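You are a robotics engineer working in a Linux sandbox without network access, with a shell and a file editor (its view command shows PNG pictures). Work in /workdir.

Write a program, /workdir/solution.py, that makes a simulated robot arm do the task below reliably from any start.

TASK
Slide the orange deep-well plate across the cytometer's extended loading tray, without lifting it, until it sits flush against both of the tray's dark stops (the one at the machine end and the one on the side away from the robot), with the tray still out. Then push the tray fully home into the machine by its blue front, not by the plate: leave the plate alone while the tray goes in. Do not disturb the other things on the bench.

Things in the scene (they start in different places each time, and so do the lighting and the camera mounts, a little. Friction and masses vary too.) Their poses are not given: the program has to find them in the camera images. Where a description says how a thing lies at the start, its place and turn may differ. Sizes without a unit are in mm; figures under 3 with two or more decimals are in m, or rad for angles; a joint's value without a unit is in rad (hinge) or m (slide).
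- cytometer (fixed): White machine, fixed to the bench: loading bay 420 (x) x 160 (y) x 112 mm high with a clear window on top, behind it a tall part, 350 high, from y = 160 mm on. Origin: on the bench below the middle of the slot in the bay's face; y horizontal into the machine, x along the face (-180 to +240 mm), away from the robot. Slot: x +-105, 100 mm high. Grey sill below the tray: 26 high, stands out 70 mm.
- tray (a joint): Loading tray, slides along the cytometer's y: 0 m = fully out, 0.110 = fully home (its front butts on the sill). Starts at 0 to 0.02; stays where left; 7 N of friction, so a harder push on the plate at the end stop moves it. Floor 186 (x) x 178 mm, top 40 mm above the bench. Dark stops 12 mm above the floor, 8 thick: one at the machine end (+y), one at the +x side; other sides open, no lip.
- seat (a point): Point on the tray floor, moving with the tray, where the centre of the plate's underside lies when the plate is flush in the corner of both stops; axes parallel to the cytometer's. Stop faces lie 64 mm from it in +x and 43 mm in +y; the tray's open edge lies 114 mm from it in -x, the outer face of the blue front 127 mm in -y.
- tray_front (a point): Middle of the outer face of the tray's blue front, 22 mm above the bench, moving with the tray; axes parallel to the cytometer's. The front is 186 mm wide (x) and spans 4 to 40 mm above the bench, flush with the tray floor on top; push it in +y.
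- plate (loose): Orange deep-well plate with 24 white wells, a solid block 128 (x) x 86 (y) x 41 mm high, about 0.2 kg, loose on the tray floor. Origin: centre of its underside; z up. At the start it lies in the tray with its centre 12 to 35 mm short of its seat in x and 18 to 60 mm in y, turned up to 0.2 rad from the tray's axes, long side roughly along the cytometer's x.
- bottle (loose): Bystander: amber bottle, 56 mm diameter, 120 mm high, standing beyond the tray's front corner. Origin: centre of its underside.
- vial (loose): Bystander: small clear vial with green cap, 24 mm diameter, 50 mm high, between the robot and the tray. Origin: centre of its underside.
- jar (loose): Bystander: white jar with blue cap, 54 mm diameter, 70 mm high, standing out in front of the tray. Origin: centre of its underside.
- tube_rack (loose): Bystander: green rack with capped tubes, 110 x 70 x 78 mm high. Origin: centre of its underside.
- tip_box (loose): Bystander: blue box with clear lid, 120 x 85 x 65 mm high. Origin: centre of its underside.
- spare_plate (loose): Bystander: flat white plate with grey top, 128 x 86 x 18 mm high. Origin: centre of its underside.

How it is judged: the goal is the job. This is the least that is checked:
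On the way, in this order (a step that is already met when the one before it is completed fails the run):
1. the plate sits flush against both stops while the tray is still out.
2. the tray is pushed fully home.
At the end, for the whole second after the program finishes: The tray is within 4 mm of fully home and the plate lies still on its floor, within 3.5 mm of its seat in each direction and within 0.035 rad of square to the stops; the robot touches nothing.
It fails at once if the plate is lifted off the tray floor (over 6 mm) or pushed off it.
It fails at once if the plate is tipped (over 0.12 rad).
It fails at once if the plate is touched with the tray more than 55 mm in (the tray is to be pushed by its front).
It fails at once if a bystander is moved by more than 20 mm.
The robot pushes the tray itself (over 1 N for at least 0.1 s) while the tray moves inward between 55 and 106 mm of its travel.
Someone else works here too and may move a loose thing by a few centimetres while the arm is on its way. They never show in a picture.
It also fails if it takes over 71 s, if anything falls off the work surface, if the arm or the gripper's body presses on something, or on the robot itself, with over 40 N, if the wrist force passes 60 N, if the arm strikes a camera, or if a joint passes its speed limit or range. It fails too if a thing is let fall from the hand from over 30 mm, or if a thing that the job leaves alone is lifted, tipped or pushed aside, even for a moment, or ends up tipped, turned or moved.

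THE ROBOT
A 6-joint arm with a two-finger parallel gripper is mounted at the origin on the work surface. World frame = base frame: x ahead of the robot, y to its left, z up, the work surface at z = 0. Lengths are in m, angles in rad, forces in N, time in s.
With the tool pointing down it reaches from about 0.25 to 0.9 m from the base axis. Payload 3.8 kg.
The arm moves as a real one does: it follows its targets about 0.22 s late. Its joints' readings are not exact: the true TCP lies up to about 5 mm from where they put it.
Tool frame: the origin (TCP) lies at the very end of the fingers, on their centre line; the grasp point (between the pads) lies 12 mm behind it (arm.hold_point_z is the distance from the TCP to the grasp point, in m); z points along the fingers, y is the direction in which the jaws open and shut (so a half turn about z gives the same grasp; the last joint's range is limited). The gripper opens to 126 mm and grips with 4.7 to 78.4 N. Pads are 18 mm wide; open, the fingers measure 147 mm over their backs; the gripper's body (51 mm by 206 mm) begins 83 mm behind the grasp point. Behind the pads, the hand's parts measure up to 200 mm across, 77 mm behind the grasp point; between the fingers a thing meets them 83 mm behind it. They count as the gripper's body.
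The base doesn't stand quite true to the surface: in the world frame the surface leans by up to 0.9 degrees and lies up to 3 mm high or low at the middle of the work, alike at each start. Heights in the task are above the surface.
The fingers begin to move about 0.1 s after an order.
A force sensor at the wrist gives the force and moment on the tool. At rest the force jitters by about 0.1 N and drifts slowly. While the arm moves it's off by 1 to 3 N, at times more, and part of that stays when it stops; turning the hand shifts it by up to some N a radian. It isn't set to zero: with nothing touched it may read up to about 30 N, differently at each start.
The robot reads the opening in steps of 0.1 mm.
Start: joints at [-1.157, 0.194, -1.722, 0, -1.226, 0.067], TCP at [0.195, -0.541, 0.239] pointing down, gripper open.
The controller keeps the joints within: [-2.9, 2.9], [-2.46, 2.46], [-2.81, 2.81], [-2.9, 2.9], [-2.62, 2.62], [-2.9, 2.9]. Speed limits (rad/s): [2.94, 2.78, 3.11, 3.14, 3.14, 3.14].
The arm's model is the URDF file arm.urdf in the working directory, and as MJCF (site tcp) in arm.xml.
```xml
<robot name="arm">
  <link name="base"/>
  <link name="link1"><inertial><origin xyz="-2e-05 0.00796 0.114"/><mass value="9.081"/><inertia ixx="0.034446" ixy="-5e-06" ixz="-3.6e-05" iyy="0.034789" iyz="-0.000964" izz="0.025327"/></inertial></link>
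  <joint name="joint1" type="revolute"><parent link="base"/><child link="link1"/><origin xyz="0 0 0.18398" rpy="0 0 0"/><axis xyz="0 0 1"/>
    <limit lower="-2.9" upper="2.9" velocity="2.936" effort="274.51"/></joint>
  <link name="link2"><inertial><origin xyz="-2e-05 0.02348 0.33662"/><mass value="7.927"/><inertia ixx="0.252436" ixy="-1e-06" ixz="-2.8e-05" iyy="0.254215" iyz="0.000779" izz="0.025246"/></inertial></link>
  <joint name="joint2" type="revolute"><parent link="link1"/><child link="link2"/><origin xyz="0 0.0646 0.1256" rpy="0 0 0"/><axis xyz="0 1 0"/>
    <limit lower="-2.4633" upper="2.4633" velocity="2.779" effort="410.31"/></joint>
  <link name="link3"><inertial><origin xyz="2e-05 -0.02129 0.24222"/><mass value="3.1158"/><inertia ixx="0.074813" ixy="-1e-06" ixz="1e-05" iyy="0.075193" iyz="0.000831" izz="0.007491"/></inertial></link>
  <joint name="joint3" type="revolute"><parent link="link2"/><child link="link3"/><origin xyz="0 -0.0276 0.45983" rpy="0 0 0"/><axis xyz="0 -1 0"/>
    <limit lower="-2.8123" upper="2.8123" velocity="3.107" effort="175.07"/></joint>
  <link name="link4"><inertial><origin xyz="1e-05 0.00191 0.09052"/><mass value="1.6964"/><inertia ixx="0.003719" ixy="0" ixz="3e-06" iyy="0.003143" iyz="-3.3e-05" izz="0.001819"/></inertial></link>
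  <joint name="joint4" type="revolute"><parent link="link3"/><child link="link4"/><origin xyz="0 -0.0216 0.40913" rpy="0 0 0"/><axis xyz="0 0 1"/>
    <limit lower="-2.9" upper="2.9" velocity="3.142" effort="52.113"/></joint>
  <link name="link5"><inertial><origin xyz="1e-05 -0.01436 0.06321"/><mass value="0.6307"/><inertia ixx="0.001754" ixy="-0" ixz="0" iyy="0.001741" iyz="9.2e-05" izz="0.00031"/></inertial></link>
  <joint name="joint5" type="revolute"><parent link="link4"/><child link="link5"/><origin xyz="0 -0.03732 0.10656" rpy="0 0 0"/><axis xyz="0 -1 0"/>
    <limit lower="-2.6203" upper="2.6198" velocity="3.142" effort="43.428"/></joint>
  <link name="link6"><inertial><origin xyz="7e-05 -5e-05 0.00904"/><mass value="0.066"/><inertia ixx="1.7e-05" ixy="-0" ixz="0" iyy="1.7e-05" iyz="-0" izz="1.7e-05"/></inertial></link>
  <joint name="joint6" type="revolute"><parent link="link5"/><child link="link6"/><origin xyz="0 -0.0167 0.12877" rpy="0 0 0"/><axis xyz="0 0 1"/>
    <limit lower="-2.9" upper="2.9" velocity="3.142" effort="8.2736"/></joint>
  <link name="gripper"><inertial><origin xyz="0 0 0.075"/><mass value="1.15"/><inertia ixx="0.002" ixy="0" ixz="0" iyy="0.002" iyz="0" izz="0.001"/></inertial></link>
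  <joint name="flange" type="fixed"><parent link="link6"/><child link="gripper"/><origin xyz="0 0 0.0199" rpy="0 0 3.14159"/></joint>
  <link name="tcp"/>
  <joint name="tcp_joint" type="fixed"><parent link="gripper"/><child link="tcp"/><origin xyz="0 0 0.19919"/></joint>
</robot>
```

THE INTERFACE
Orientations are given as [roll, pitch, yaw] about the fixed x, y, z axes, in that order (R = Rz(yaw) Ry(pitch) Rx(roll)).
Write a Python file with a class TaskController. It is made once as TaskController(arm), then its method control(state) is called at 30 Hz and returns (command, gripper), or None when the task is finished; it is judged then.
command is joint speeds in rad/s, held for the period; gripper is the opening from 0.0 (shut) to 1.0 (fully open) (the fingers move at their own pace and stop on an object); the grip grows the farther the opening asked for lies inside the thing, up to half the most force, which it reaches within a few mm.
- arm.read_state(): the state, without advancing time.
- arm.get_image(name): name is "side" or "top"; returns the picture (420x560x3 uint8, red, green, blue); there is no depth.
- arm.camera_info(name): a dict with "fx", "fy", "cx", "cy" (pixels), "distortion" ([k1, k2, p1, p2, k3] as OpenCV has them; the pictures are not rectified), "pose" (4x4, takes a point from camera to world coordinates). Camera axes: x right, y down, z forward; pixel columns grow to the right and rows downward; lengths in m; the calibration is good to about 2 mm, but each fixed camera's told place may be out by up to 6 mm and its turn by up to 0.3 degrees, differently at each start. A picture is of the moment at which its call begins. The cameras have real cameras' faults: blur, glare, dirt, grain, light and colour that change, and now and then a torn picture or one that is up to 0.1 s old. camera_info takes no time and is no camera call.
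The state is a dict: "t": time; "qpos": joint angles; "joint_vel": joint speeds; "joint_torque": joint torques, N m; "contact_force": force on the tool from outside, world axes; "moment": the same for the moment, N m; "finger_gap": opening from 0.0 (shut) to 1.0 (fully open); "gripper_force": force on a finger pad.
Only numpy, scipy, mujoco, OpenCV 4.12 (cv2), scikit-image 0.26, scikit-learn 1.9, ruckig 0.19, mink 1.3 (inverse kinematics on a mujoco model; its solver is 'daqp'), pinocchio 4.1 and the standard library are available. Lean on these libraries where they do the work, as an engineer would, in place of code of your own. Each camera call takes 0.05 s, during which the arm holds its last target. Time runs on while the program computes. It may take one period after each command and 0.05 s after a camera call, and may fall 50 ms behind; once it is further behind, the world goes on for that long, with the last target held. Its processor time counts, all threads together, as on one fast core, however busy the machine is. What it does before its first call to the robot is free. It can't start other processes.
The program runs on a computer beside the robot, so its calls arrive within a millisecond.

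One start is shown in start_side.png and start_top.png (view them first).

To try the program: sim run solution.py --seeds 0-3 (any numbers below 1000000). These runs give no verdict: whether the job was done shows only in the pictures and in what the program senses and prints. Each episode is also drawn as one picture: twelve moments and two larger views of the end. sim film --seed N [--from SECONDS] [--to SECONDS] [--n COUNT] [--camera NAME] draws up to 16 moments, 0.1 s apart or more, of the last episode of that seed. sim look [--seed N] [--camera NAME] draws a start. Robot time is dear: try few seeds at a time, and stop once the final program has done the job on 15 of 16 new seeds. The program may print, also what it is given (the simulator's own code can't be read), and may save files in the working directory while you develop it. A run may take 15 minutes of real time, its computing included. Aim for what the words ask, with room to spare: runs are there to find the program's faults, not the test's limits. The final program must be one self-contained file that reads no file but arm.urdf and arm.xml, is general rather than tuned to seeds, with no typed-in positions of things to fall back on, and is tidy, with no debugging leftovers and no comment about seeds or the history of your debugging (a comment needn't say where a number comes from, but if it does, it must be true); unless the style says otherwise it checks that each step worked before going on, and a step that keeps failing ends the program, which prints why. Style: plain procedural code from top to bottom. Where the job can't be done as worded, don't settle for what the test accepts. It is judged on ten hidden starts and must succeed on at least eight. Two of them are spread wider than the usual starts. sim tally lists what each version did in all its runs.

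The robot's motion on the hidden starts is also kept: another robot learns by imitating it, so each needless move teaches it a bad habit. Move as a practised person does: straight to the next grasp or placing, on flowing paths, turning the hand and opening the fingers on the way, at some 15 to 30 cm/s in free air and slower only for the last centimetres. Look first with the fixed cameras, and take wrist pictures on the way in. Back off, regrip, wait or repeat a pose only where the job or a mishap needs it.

View /workdir/start_side.png

View /workdir/start_top.png

```bash
cd /workdir; ls -la; cat arm.xml; sim --help; nproc
```

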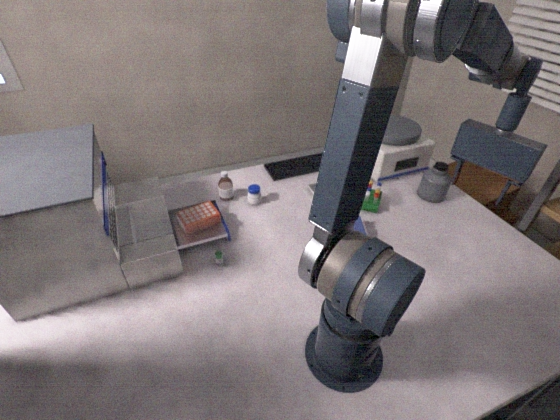

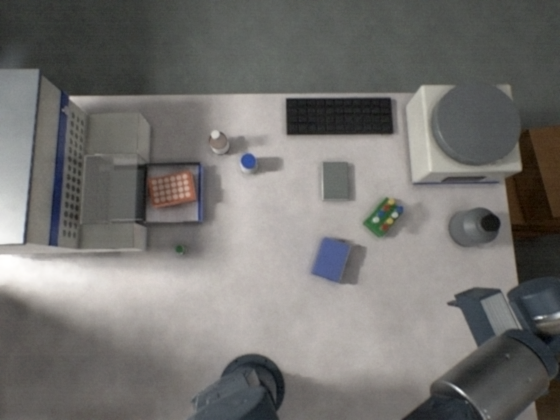

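```text
total 688
drwxr-xr-x  3 agent agent   4096 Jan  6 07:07 .
drwxr-xr-x 23 root  root    4096 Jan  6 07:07 ..
-rw-r--r--  1 agent agent   3054 Jan  1  1970 arm.urdf
-rw-r--r--  1 agent agent   2088 Jan  1  1970 arm.xml
drwxr-xr-x  2 agent agent   4096 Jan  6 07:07 pics
-rw-r--r--  1 agent agent 412906 Jan  1  1970 start_side.png
-rw-r--r--  1 agent agent 266478 Jan  1  1970 start_top.png
<mujoco model="arm">
  <compiler angle="radian" eulerseq="XYZ"/>
  <worldbody>
    <body name="link1" pos="0 0 0.18398" euler="0 0 0">
      <joint name="joint1" axis="0 0 1" range="-2.9 2.9" armature="11.5"/>
      <inertial pos="-2e-05 0.00796 0.114" mass="9.081" fullinertia="0.034446 0.034789 0.025327 -5e-06 -3.6e-05 -0.000964"/>
      <body name="link2" pos="0 0.0646 0.1256" euler="0 0 0">
        <joint name="joint2" axis="0 1 0" range="-2.4633 2.4633" armature="19.7"/>
        <inertial pos="-2e-05 0.02348 0.33662" mass="7.927" fullinertia="0.252436 0.254215 0.025246 -1e-06 -2.8e-05 0.000779"/>
        <body name="link3" pos="0 -0.0276 0.45983" euler="0 0 0">
          <joint name="joint3" axis="0 -1 0" range="-2.8123 2.8123" armature="6.49"/>
          <inertial pos="2e-05 -0.02129 0.24222" mass="3.1158" fullinertia="0.074813 0.075193 0.007491 -1e-06 1e-05 0.000831"/>
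          <body name="link4" pos="0 -0.0216 0.40913" euler="0 0 0">
            <joint name="joint4" axis="0 0 1" range="-2.9 2.9" armature="0.256"/>
            <inertial pos="1e-05 0.00191 0.09052" mass="1.6964" fullinertia="0.003719 0.003143 0.001819 0 3e-06 -3.3e-05"/>
            <body name="link5" pos="0 -0.03732 0.10656" euler="0 0 0">
              <joint name="joint5" axis="0 -1 0" range="-2.6203 2.6198" armature="0.24"/>
              <inertial pos="1e-05 -0.01436 0.06321" mass="0.6307" fullinertia="0.001754 0.001741 0.00031 -0 0 9.2e-05"/>
              <body name="link6" pos="0 -0.0167 0.12877" euler="0 0 0">
                <joint name="joint6" axis="0 0 1" range="-2.9 2.9" armature="0.0208"/>
                <inertial pos="7e-05 -5e-05 0.00904" mass="0.066" fullinertia="1.7e-05 1.7e-05 1.7e-05 -0 0 -0"/>
                <body name="gripper" pos="0 0 0.0199" euler="0 0 3.14159">
                  <inertial pos="0 0 0.075" mass="1.15" diaginertia="0.002 0.002 0.001"/>
                  <site name="tcp" pos="0 0 0.19919"/>
                </body>
              </body>
            </body>
          </body>
        </body>
      </body>
    </body>
  </worldbody>
</mujoco>usage: sim [-h] {run,look,film,tally} ...

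positional arguments:
  {run,look,film,tally}

options:
  -h, --help            show this help message and exit
4
```

```bash
cd /workdir; sim run --help; sim look --help; sim film --help; sim tally --help; ls pics; cat > probe.py <<'E'
import numpy as np, cv2, pickle, os, time
class TaskController:
    def __init__(s, arm):
        s.arm=arm
        d={}
        for n in ('top','side'):
            d[n]=arm.camera_info(n)
            d[n+'_im']=[arm.get_image(n) for i in range(5)]
        d['state']=arm.read_state()
        print(d['top'],d['side'],d['state'],[a for a in dir(arm) if not a.startswith('_')])
        os.makedirs('data',exist_ok=True)
        pickle.dump(d,open('data/p_%d.pkl'%(time.time_ns()),'wb'))
    def control(s,state):
        return None
E
sim run probe.py --seeds 0-1; ls data pics
```

```text
usage: sim run [-h] [--seeds SEEDS] [--film] program

positional arguments:
  program

options:
  -h, --help     show this help message and exit
  --seeds SEEDS
  --film
usage: sim look [-h] [--seed SEED] [--camera CAMERA]

options:
  -h, --help       show this help message and exit
  --seed SEED
  --camera CAMERA
usage: sim film [-h] [--seed SEED] [--from START] [--to STOP] [--n N]
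                [--camera CAMERA]

options:
  -h, --help       show this help message and exit
  --seed SEED
  --from START
  --to STOP
  --n N
  --camera CAMERA
usage: sim tally [-h] [program]

positional arguments:
  program

options:
  -h, --help  show this help message and exit
seed 0: ran (1.8 s)
  peaks (forces smoothed over 0.04 s; joint_speed as a share of its limit): {'wrist_N': 0.03, 'joint_speed': 0.0}
  printed:
    {'fx': 370.37, 'fy': 370.37, 'cx': 279.5, 'cy': 209.5, 'distortion': array([-0.05,  0.06,  0.  ,  0.  ,  0.  ]), 'pose': array([[-0.00726838, -0.97921248,  0.20270688,  0.31922228],
           [-0.99996108,  0.00813125,  0.00342429, -0.09192992],
           [-0.00500137, -0.2026741 , -0.97923347,  1.17656954],
           [ 0.        ,  0.        ,  0.        ,  1.        ]])} {'fx': 341.8625, 'fy': 341.38124999999997, 'cx': 283.56, 'cy': 212.11625, 'distortion': array([-0.05513,  0.06234, -0.00062,  0.00087, -0.02063]), 'pose': array([[-4.16693105e-01, -5.49322137e-01,  7.24301074e-01,
            -3.38537290e-01],
           [-9.09047224e-01,  2.51808592e-01, -3.32002375e-01,
             3.20807482e-01],
           [-8.97948114e-06, -7.96766981e-01, -6.04286668e-01,
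             7.94898048e-01],
           [ 0.00000000e+00,  0.00000000e+00,  0.00000000e+00,
             1.00000000e+00]])} {'t': 0.5, 'qpos': array([-1.15678681e+00,  1.94235451e-01, -1.72382554e+00,  7.20438107e-05,
           -1.22568857e+00,  6.71832304e-02]), 'joint_vel': array([ 2.99207726e-04,  3.06442651e-04,  4.19743130e-05, -2.61079127e-05,
           -1.16696038e-03, -2.35571727e-04]), 'joint_torque': array([-5.18944388e-01, -3.43975305e+01,  2.33861206e+01, -9.17178588e-01,
           -1.40095360e-02, -4.46633691e-04]), 'contact_force': array([ 2.3522547 ,  4.45243648, -7.48563342]), 'moment': array([ 0.15211472, -0.00163496,  0.02579372]), 'gripper_force': 0.0, 'finger_gap': 0.9996195307545974} ['Unreachable', 'camera_info', 'get_image', 'hold_point_z', 'read_state']
seed 1: ran (1.8 s)
  peaks (forces smoothed over 0.04 s; joint_speed as a share of its limit): {'wrist_N': 0.03, 'joint_speed': 0.0}
  printed:
    {'fx': 370.37, 'fy': 370.37, 'cx': 279.5, 'cy': 209.5, 'distortion': array([-0.05,  0.06,  0.  ,  0.  ,  0.  ]), 'pose': array([[-0.04186296, -0.97663787,  0.2107747 ,  0.3014329 ],
           [-0.99898901,  0.04437477,  0.00719939, -0.08149587],
           [-0.01638428, -0.21026022, -0.97750816,  1.19745989],
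           [ 0.        ,  0.        ,  0.        ,  1.        ]])} {'fx': 341.8625, 'fy': 341.38124999999997, 'cx': 283.56, 'cy': 212.11625, 'distortion': array([-0.05513,  0.06234, -0.00062,  0.00087, -0.02063]), 'pose': array([[-0.44039021, -0.53818376,  0.71862   , -0.33916596],
           [-0.89730665,  0.2905466 , -0.33230024,  0.33504089],
           [-0.02995401, -0.79116428, -0.61086974,  0.80940353],
           [ 0.        ,  0.        ,  0.        ,  1.        ]])} {'t': 0.5, 'qpos': array([-1.15677338e+00,  1.94224835e-01, -1.72382040e+00,  6.44505099e-05,
           -1.22570931e+00,  6.71922902e-02]), 'joint_vel': array([-1.81384491e-04,  7.85960653e-05,  7.82343882e-04,  4.89388775e-05,
           -4.45694241e-04, -6.98058071e-04]), 'joint_torque': array([-5.29200250e-01, -3.44064385e+01,  2.33921278e+01, -9.21012091e-01,
           -2.58464015e-02, -3.51603157e-03]), 'contact_force': array([ 0.7336077 , -4.3269602 , -1.82477029]), 'moment': array([0.00895072, 0.01013222, 0.02746673]), 'gripper_force': 0.0, 'finger_gap': 0.9996195307545974} ['Unreachable', 'camera_info', 'get_image', 'hold_point_z', 'read_state']
2 run
data:
p_1799219302847355311.pkl
p_1799219303582130990.pkl

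pics:
```

```bash
cd /workdir; sim run probe.py --seeds 2-23 | grep -c ran; ls data | wc -l; ls pics; cat > v.py <<'E'
import pickle,glob,cv2,numpy as np
F=sorted(glob.glob('data/p_*'))
D=[pickle.load(open(f,'rb')) for f in F]
def sheet(ims,c):
    while len(ims)%c: ims.append(ims[0]*0)
    return np.vstack([np.hstack(ims[i:i+c]) for i in range(0,len(ims),c)])[...,::-1]
cv2.imwrite('a.png',sheet([d['top_im'][0] for d in D[:12]],3))
cv2.imwrite('b.png',sheet([d['side_im'][0] for d in D[:12]],3))
E
python v.py
```

View /workdir/a.png

View /workdir/b.png

```text
22
24
```

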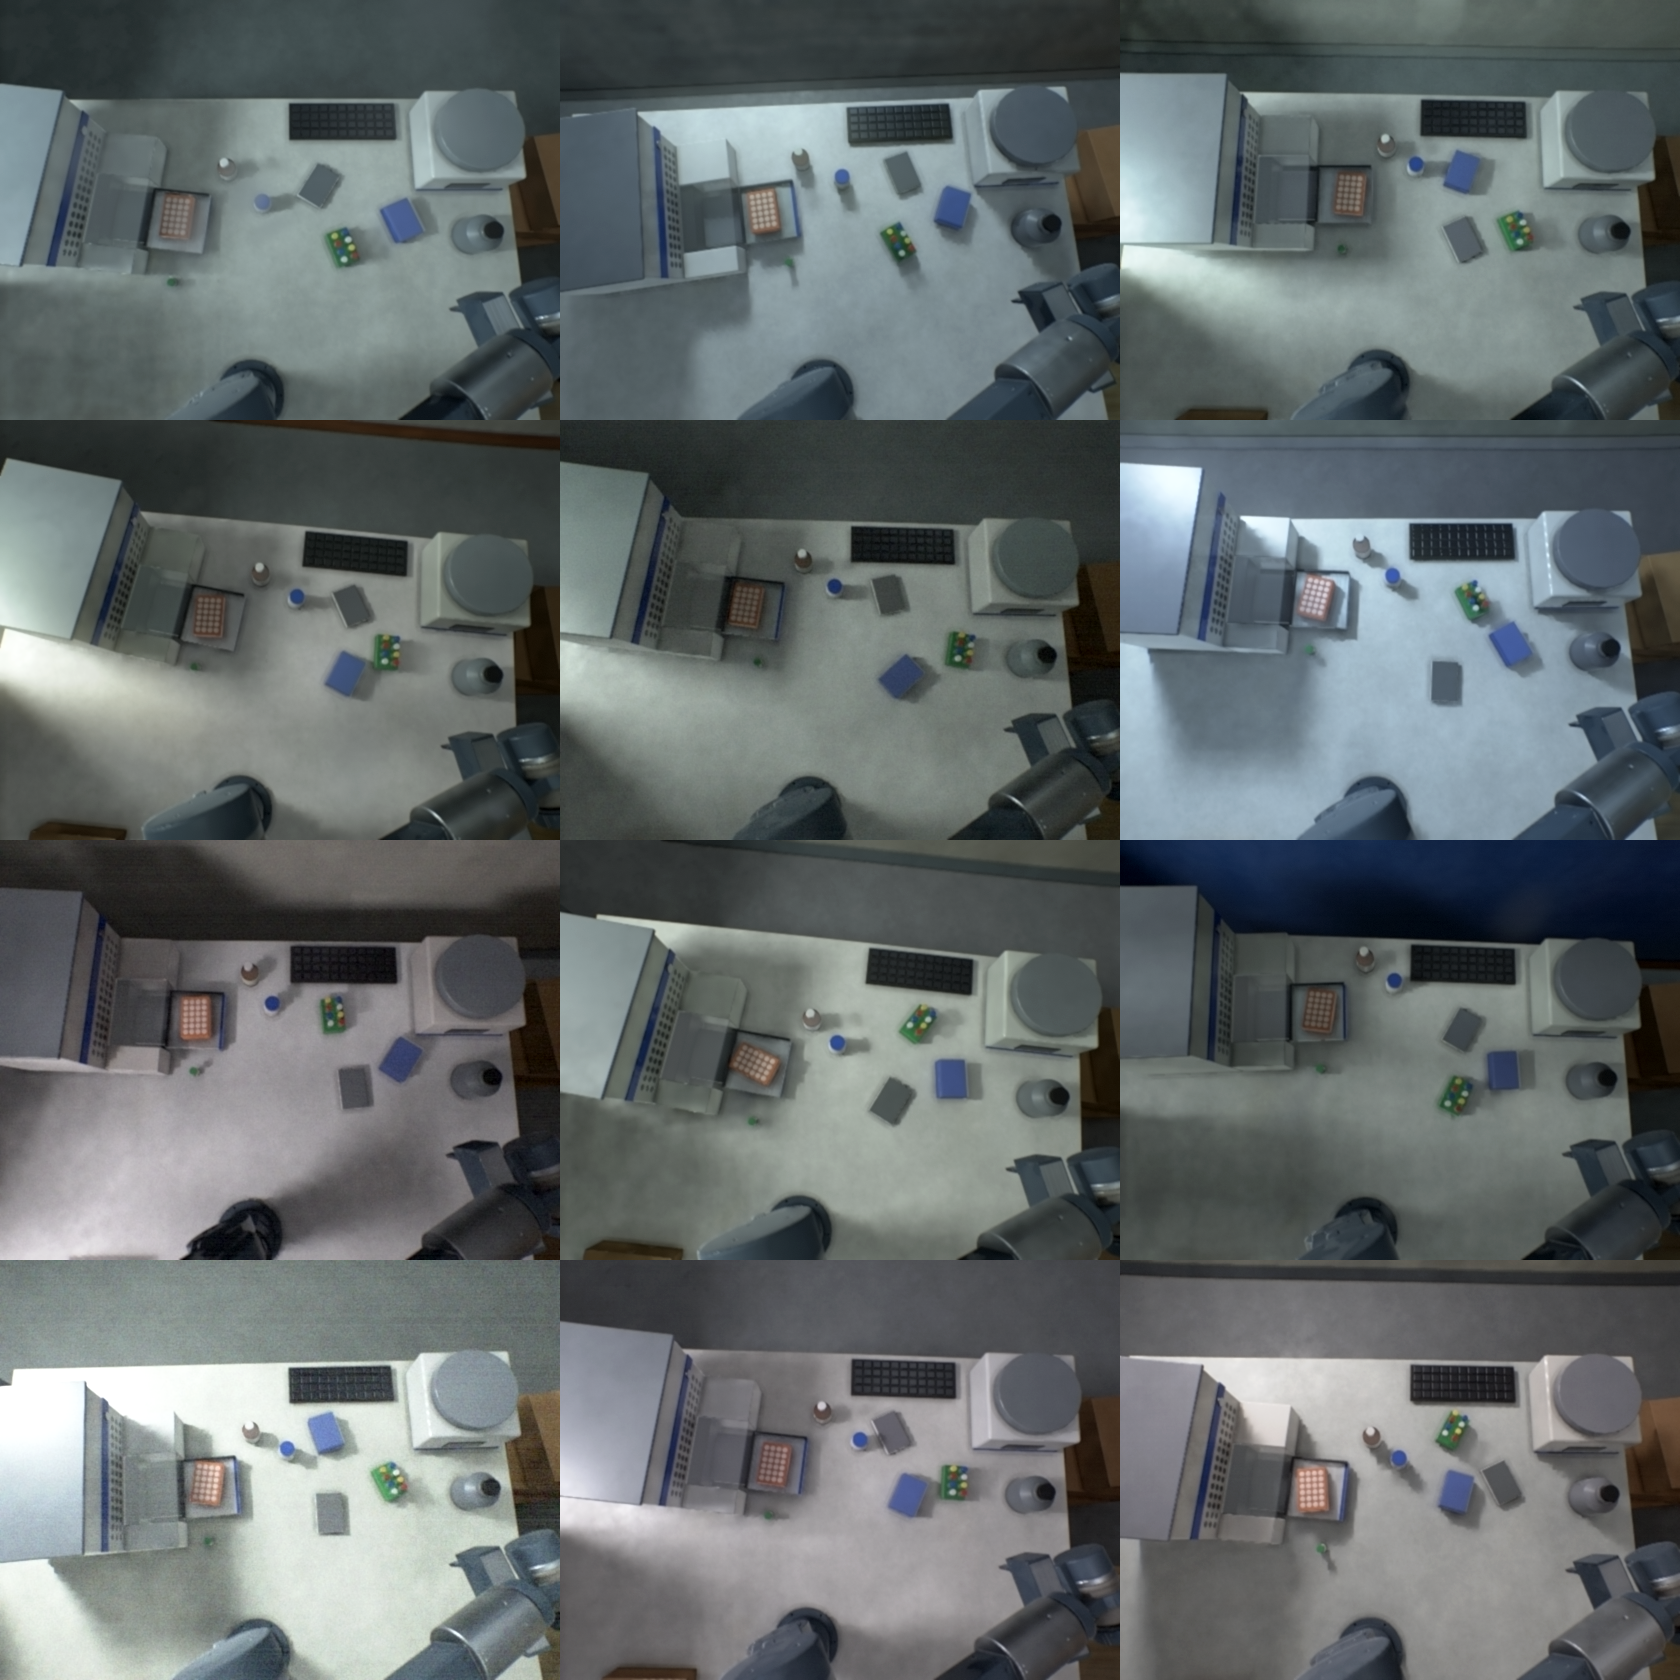

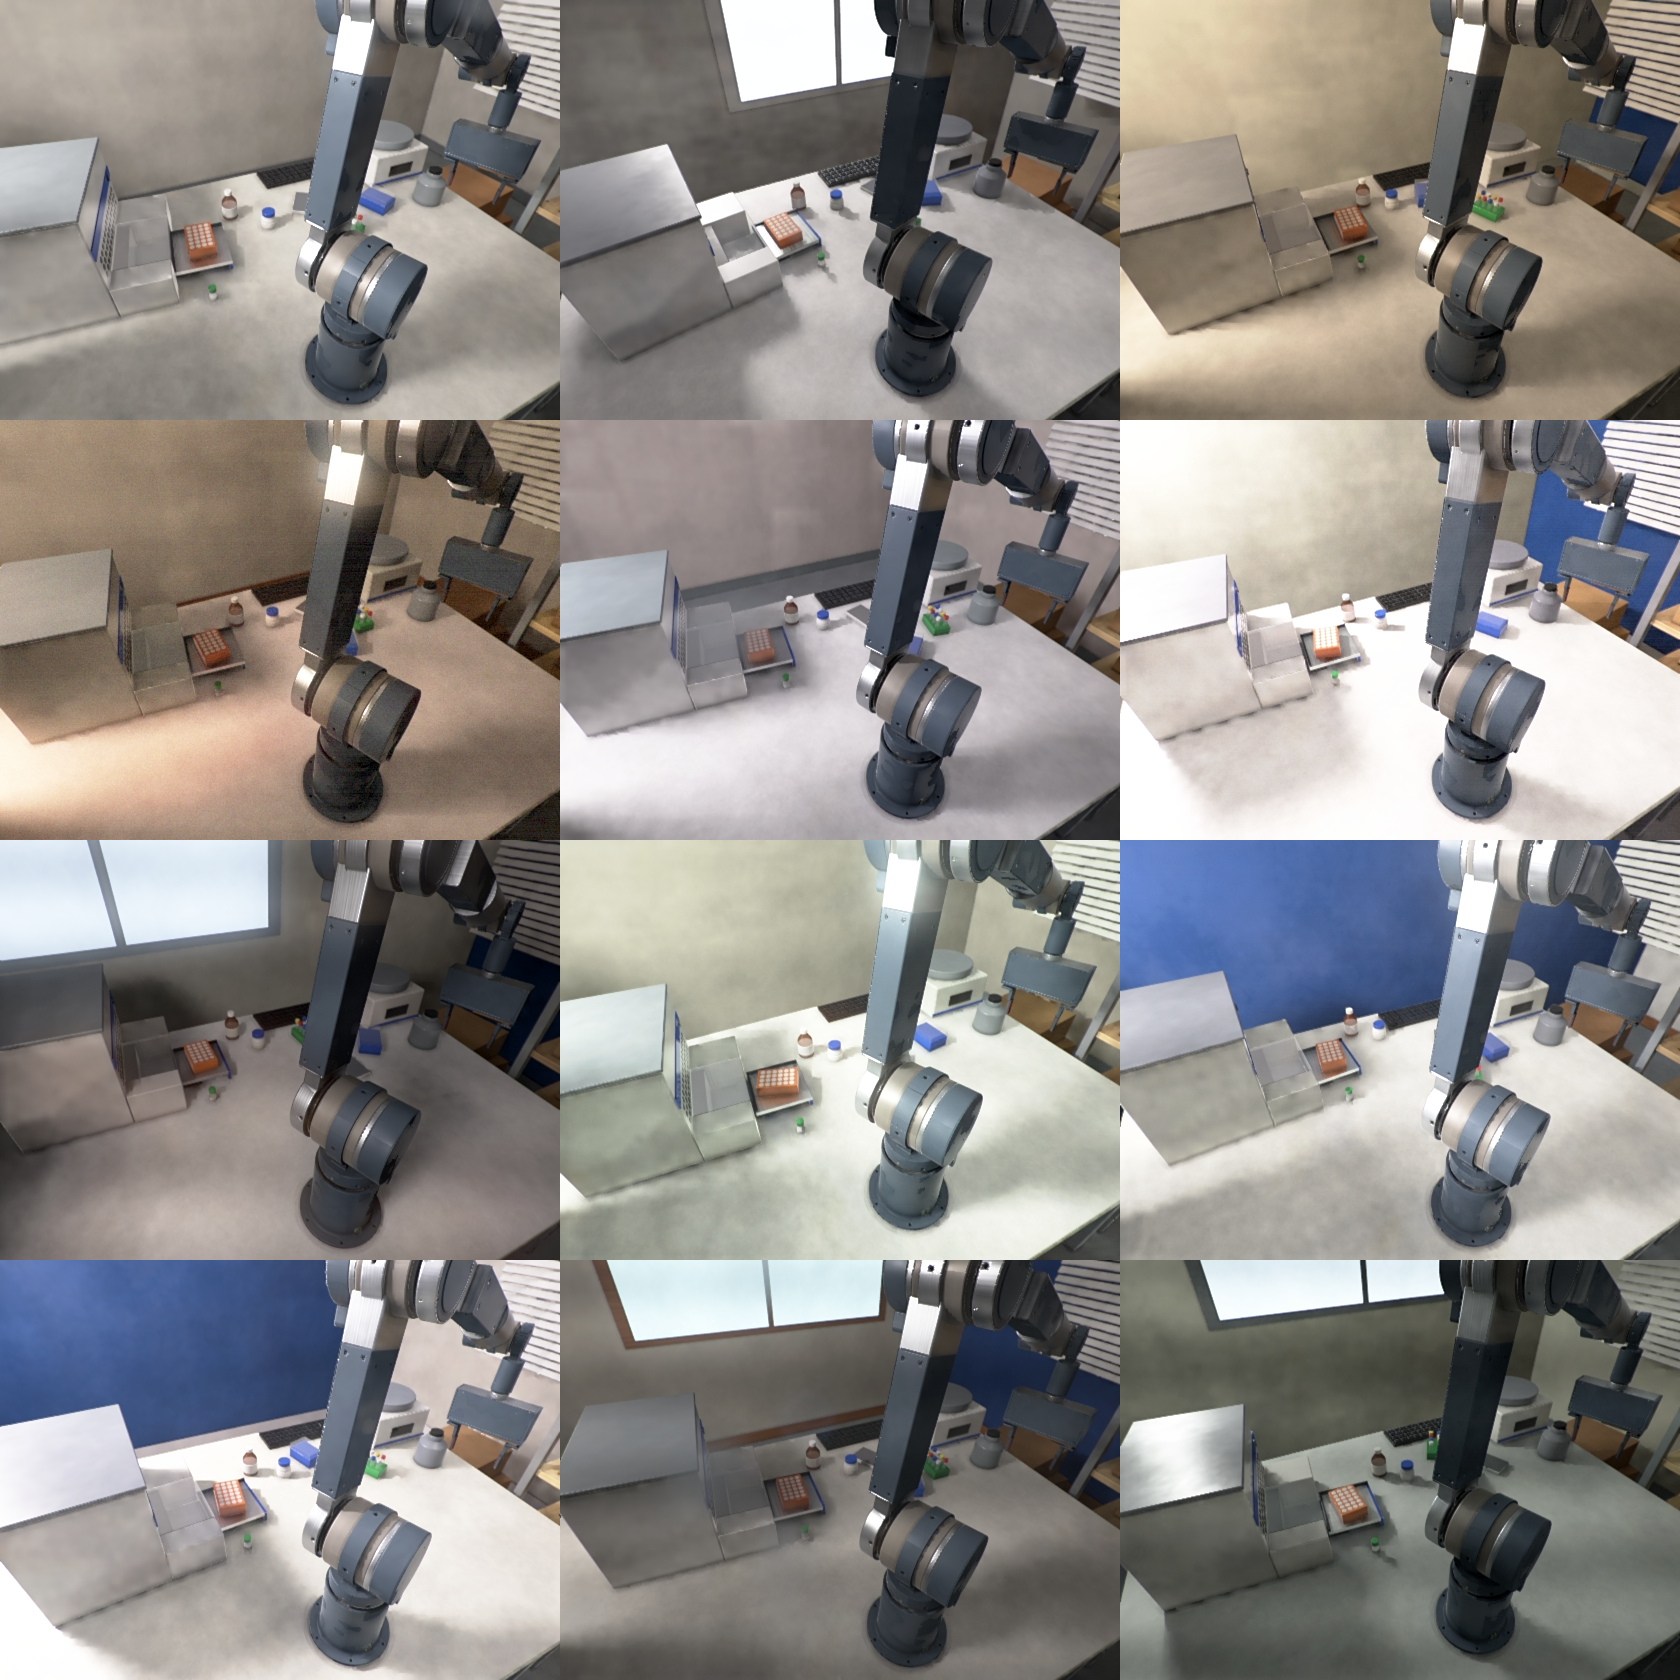

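```bash
cd /workdir; cat > lib.py <<'E'
import pickle,glob,cv2,numpy as np
F=sorted(glob.glob('data/p_*'))
D=[pickle.load(open(f,'rb')) for f in F]
def sheet(ims,c):
    ims=list(ims)
    while len(ims)%c: ims.append(ims[0]*0)
    return np.vstack([np.hstack(ims[i:i+c]) for i in range(0,len(ims),c)])[...,::-1]
def proj(cam,P):
    T=np.linalg.inv(cam['pose']);K=np.array([[cam['fx'],0,cam['cx']],[0,cam['fy'],cam['cy']],[0,0,1]])
    return cv2.projectPoints(P.reshape(-1,3).astype(float),cv2.Rodrigues(T[:3,:3])[0],T[:3,3],K,np.array(cam['distortion']))[0].reshape(P.shape[:-1]+(2,))
def ortho(cam,im,c,z,half=.2,res=.001):
    g=np.arange(half,-half,-res)
    X,Y=np.meshgrid(c[0]+g,c[1]+g,indexing='ij')
    uv=proj(cam,np.stack([X,Y,X*0+z],-1)).astype(np.float32)
    return cv2.remap(im,uv[...,0],uv[...,1],cv2.INTER_CUBIC)
E
cat > v.py <<'E'
from lib import *
ims=[]
for i,d in enumerate(D):
    im=np.median(d['top_im'],0).astype(np.uint8)
    o=ortho(d['top'],im,(.55,.2),.04,.2,.001)
    o=np.clip(o*(170/np.median(o)),0,255).astype(np.uint8)
    cv2.putText(o,str(i),(5,20),0,.7,(255,0,0),2);ims.append(o)
cv2.imwrite('a.png',sheet(ims[:12],4));cv2.imwrite('b.png',sheet(ims[12:],4))
E
python v.py
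```

View /workdir/a.png

View /workdir/b.png

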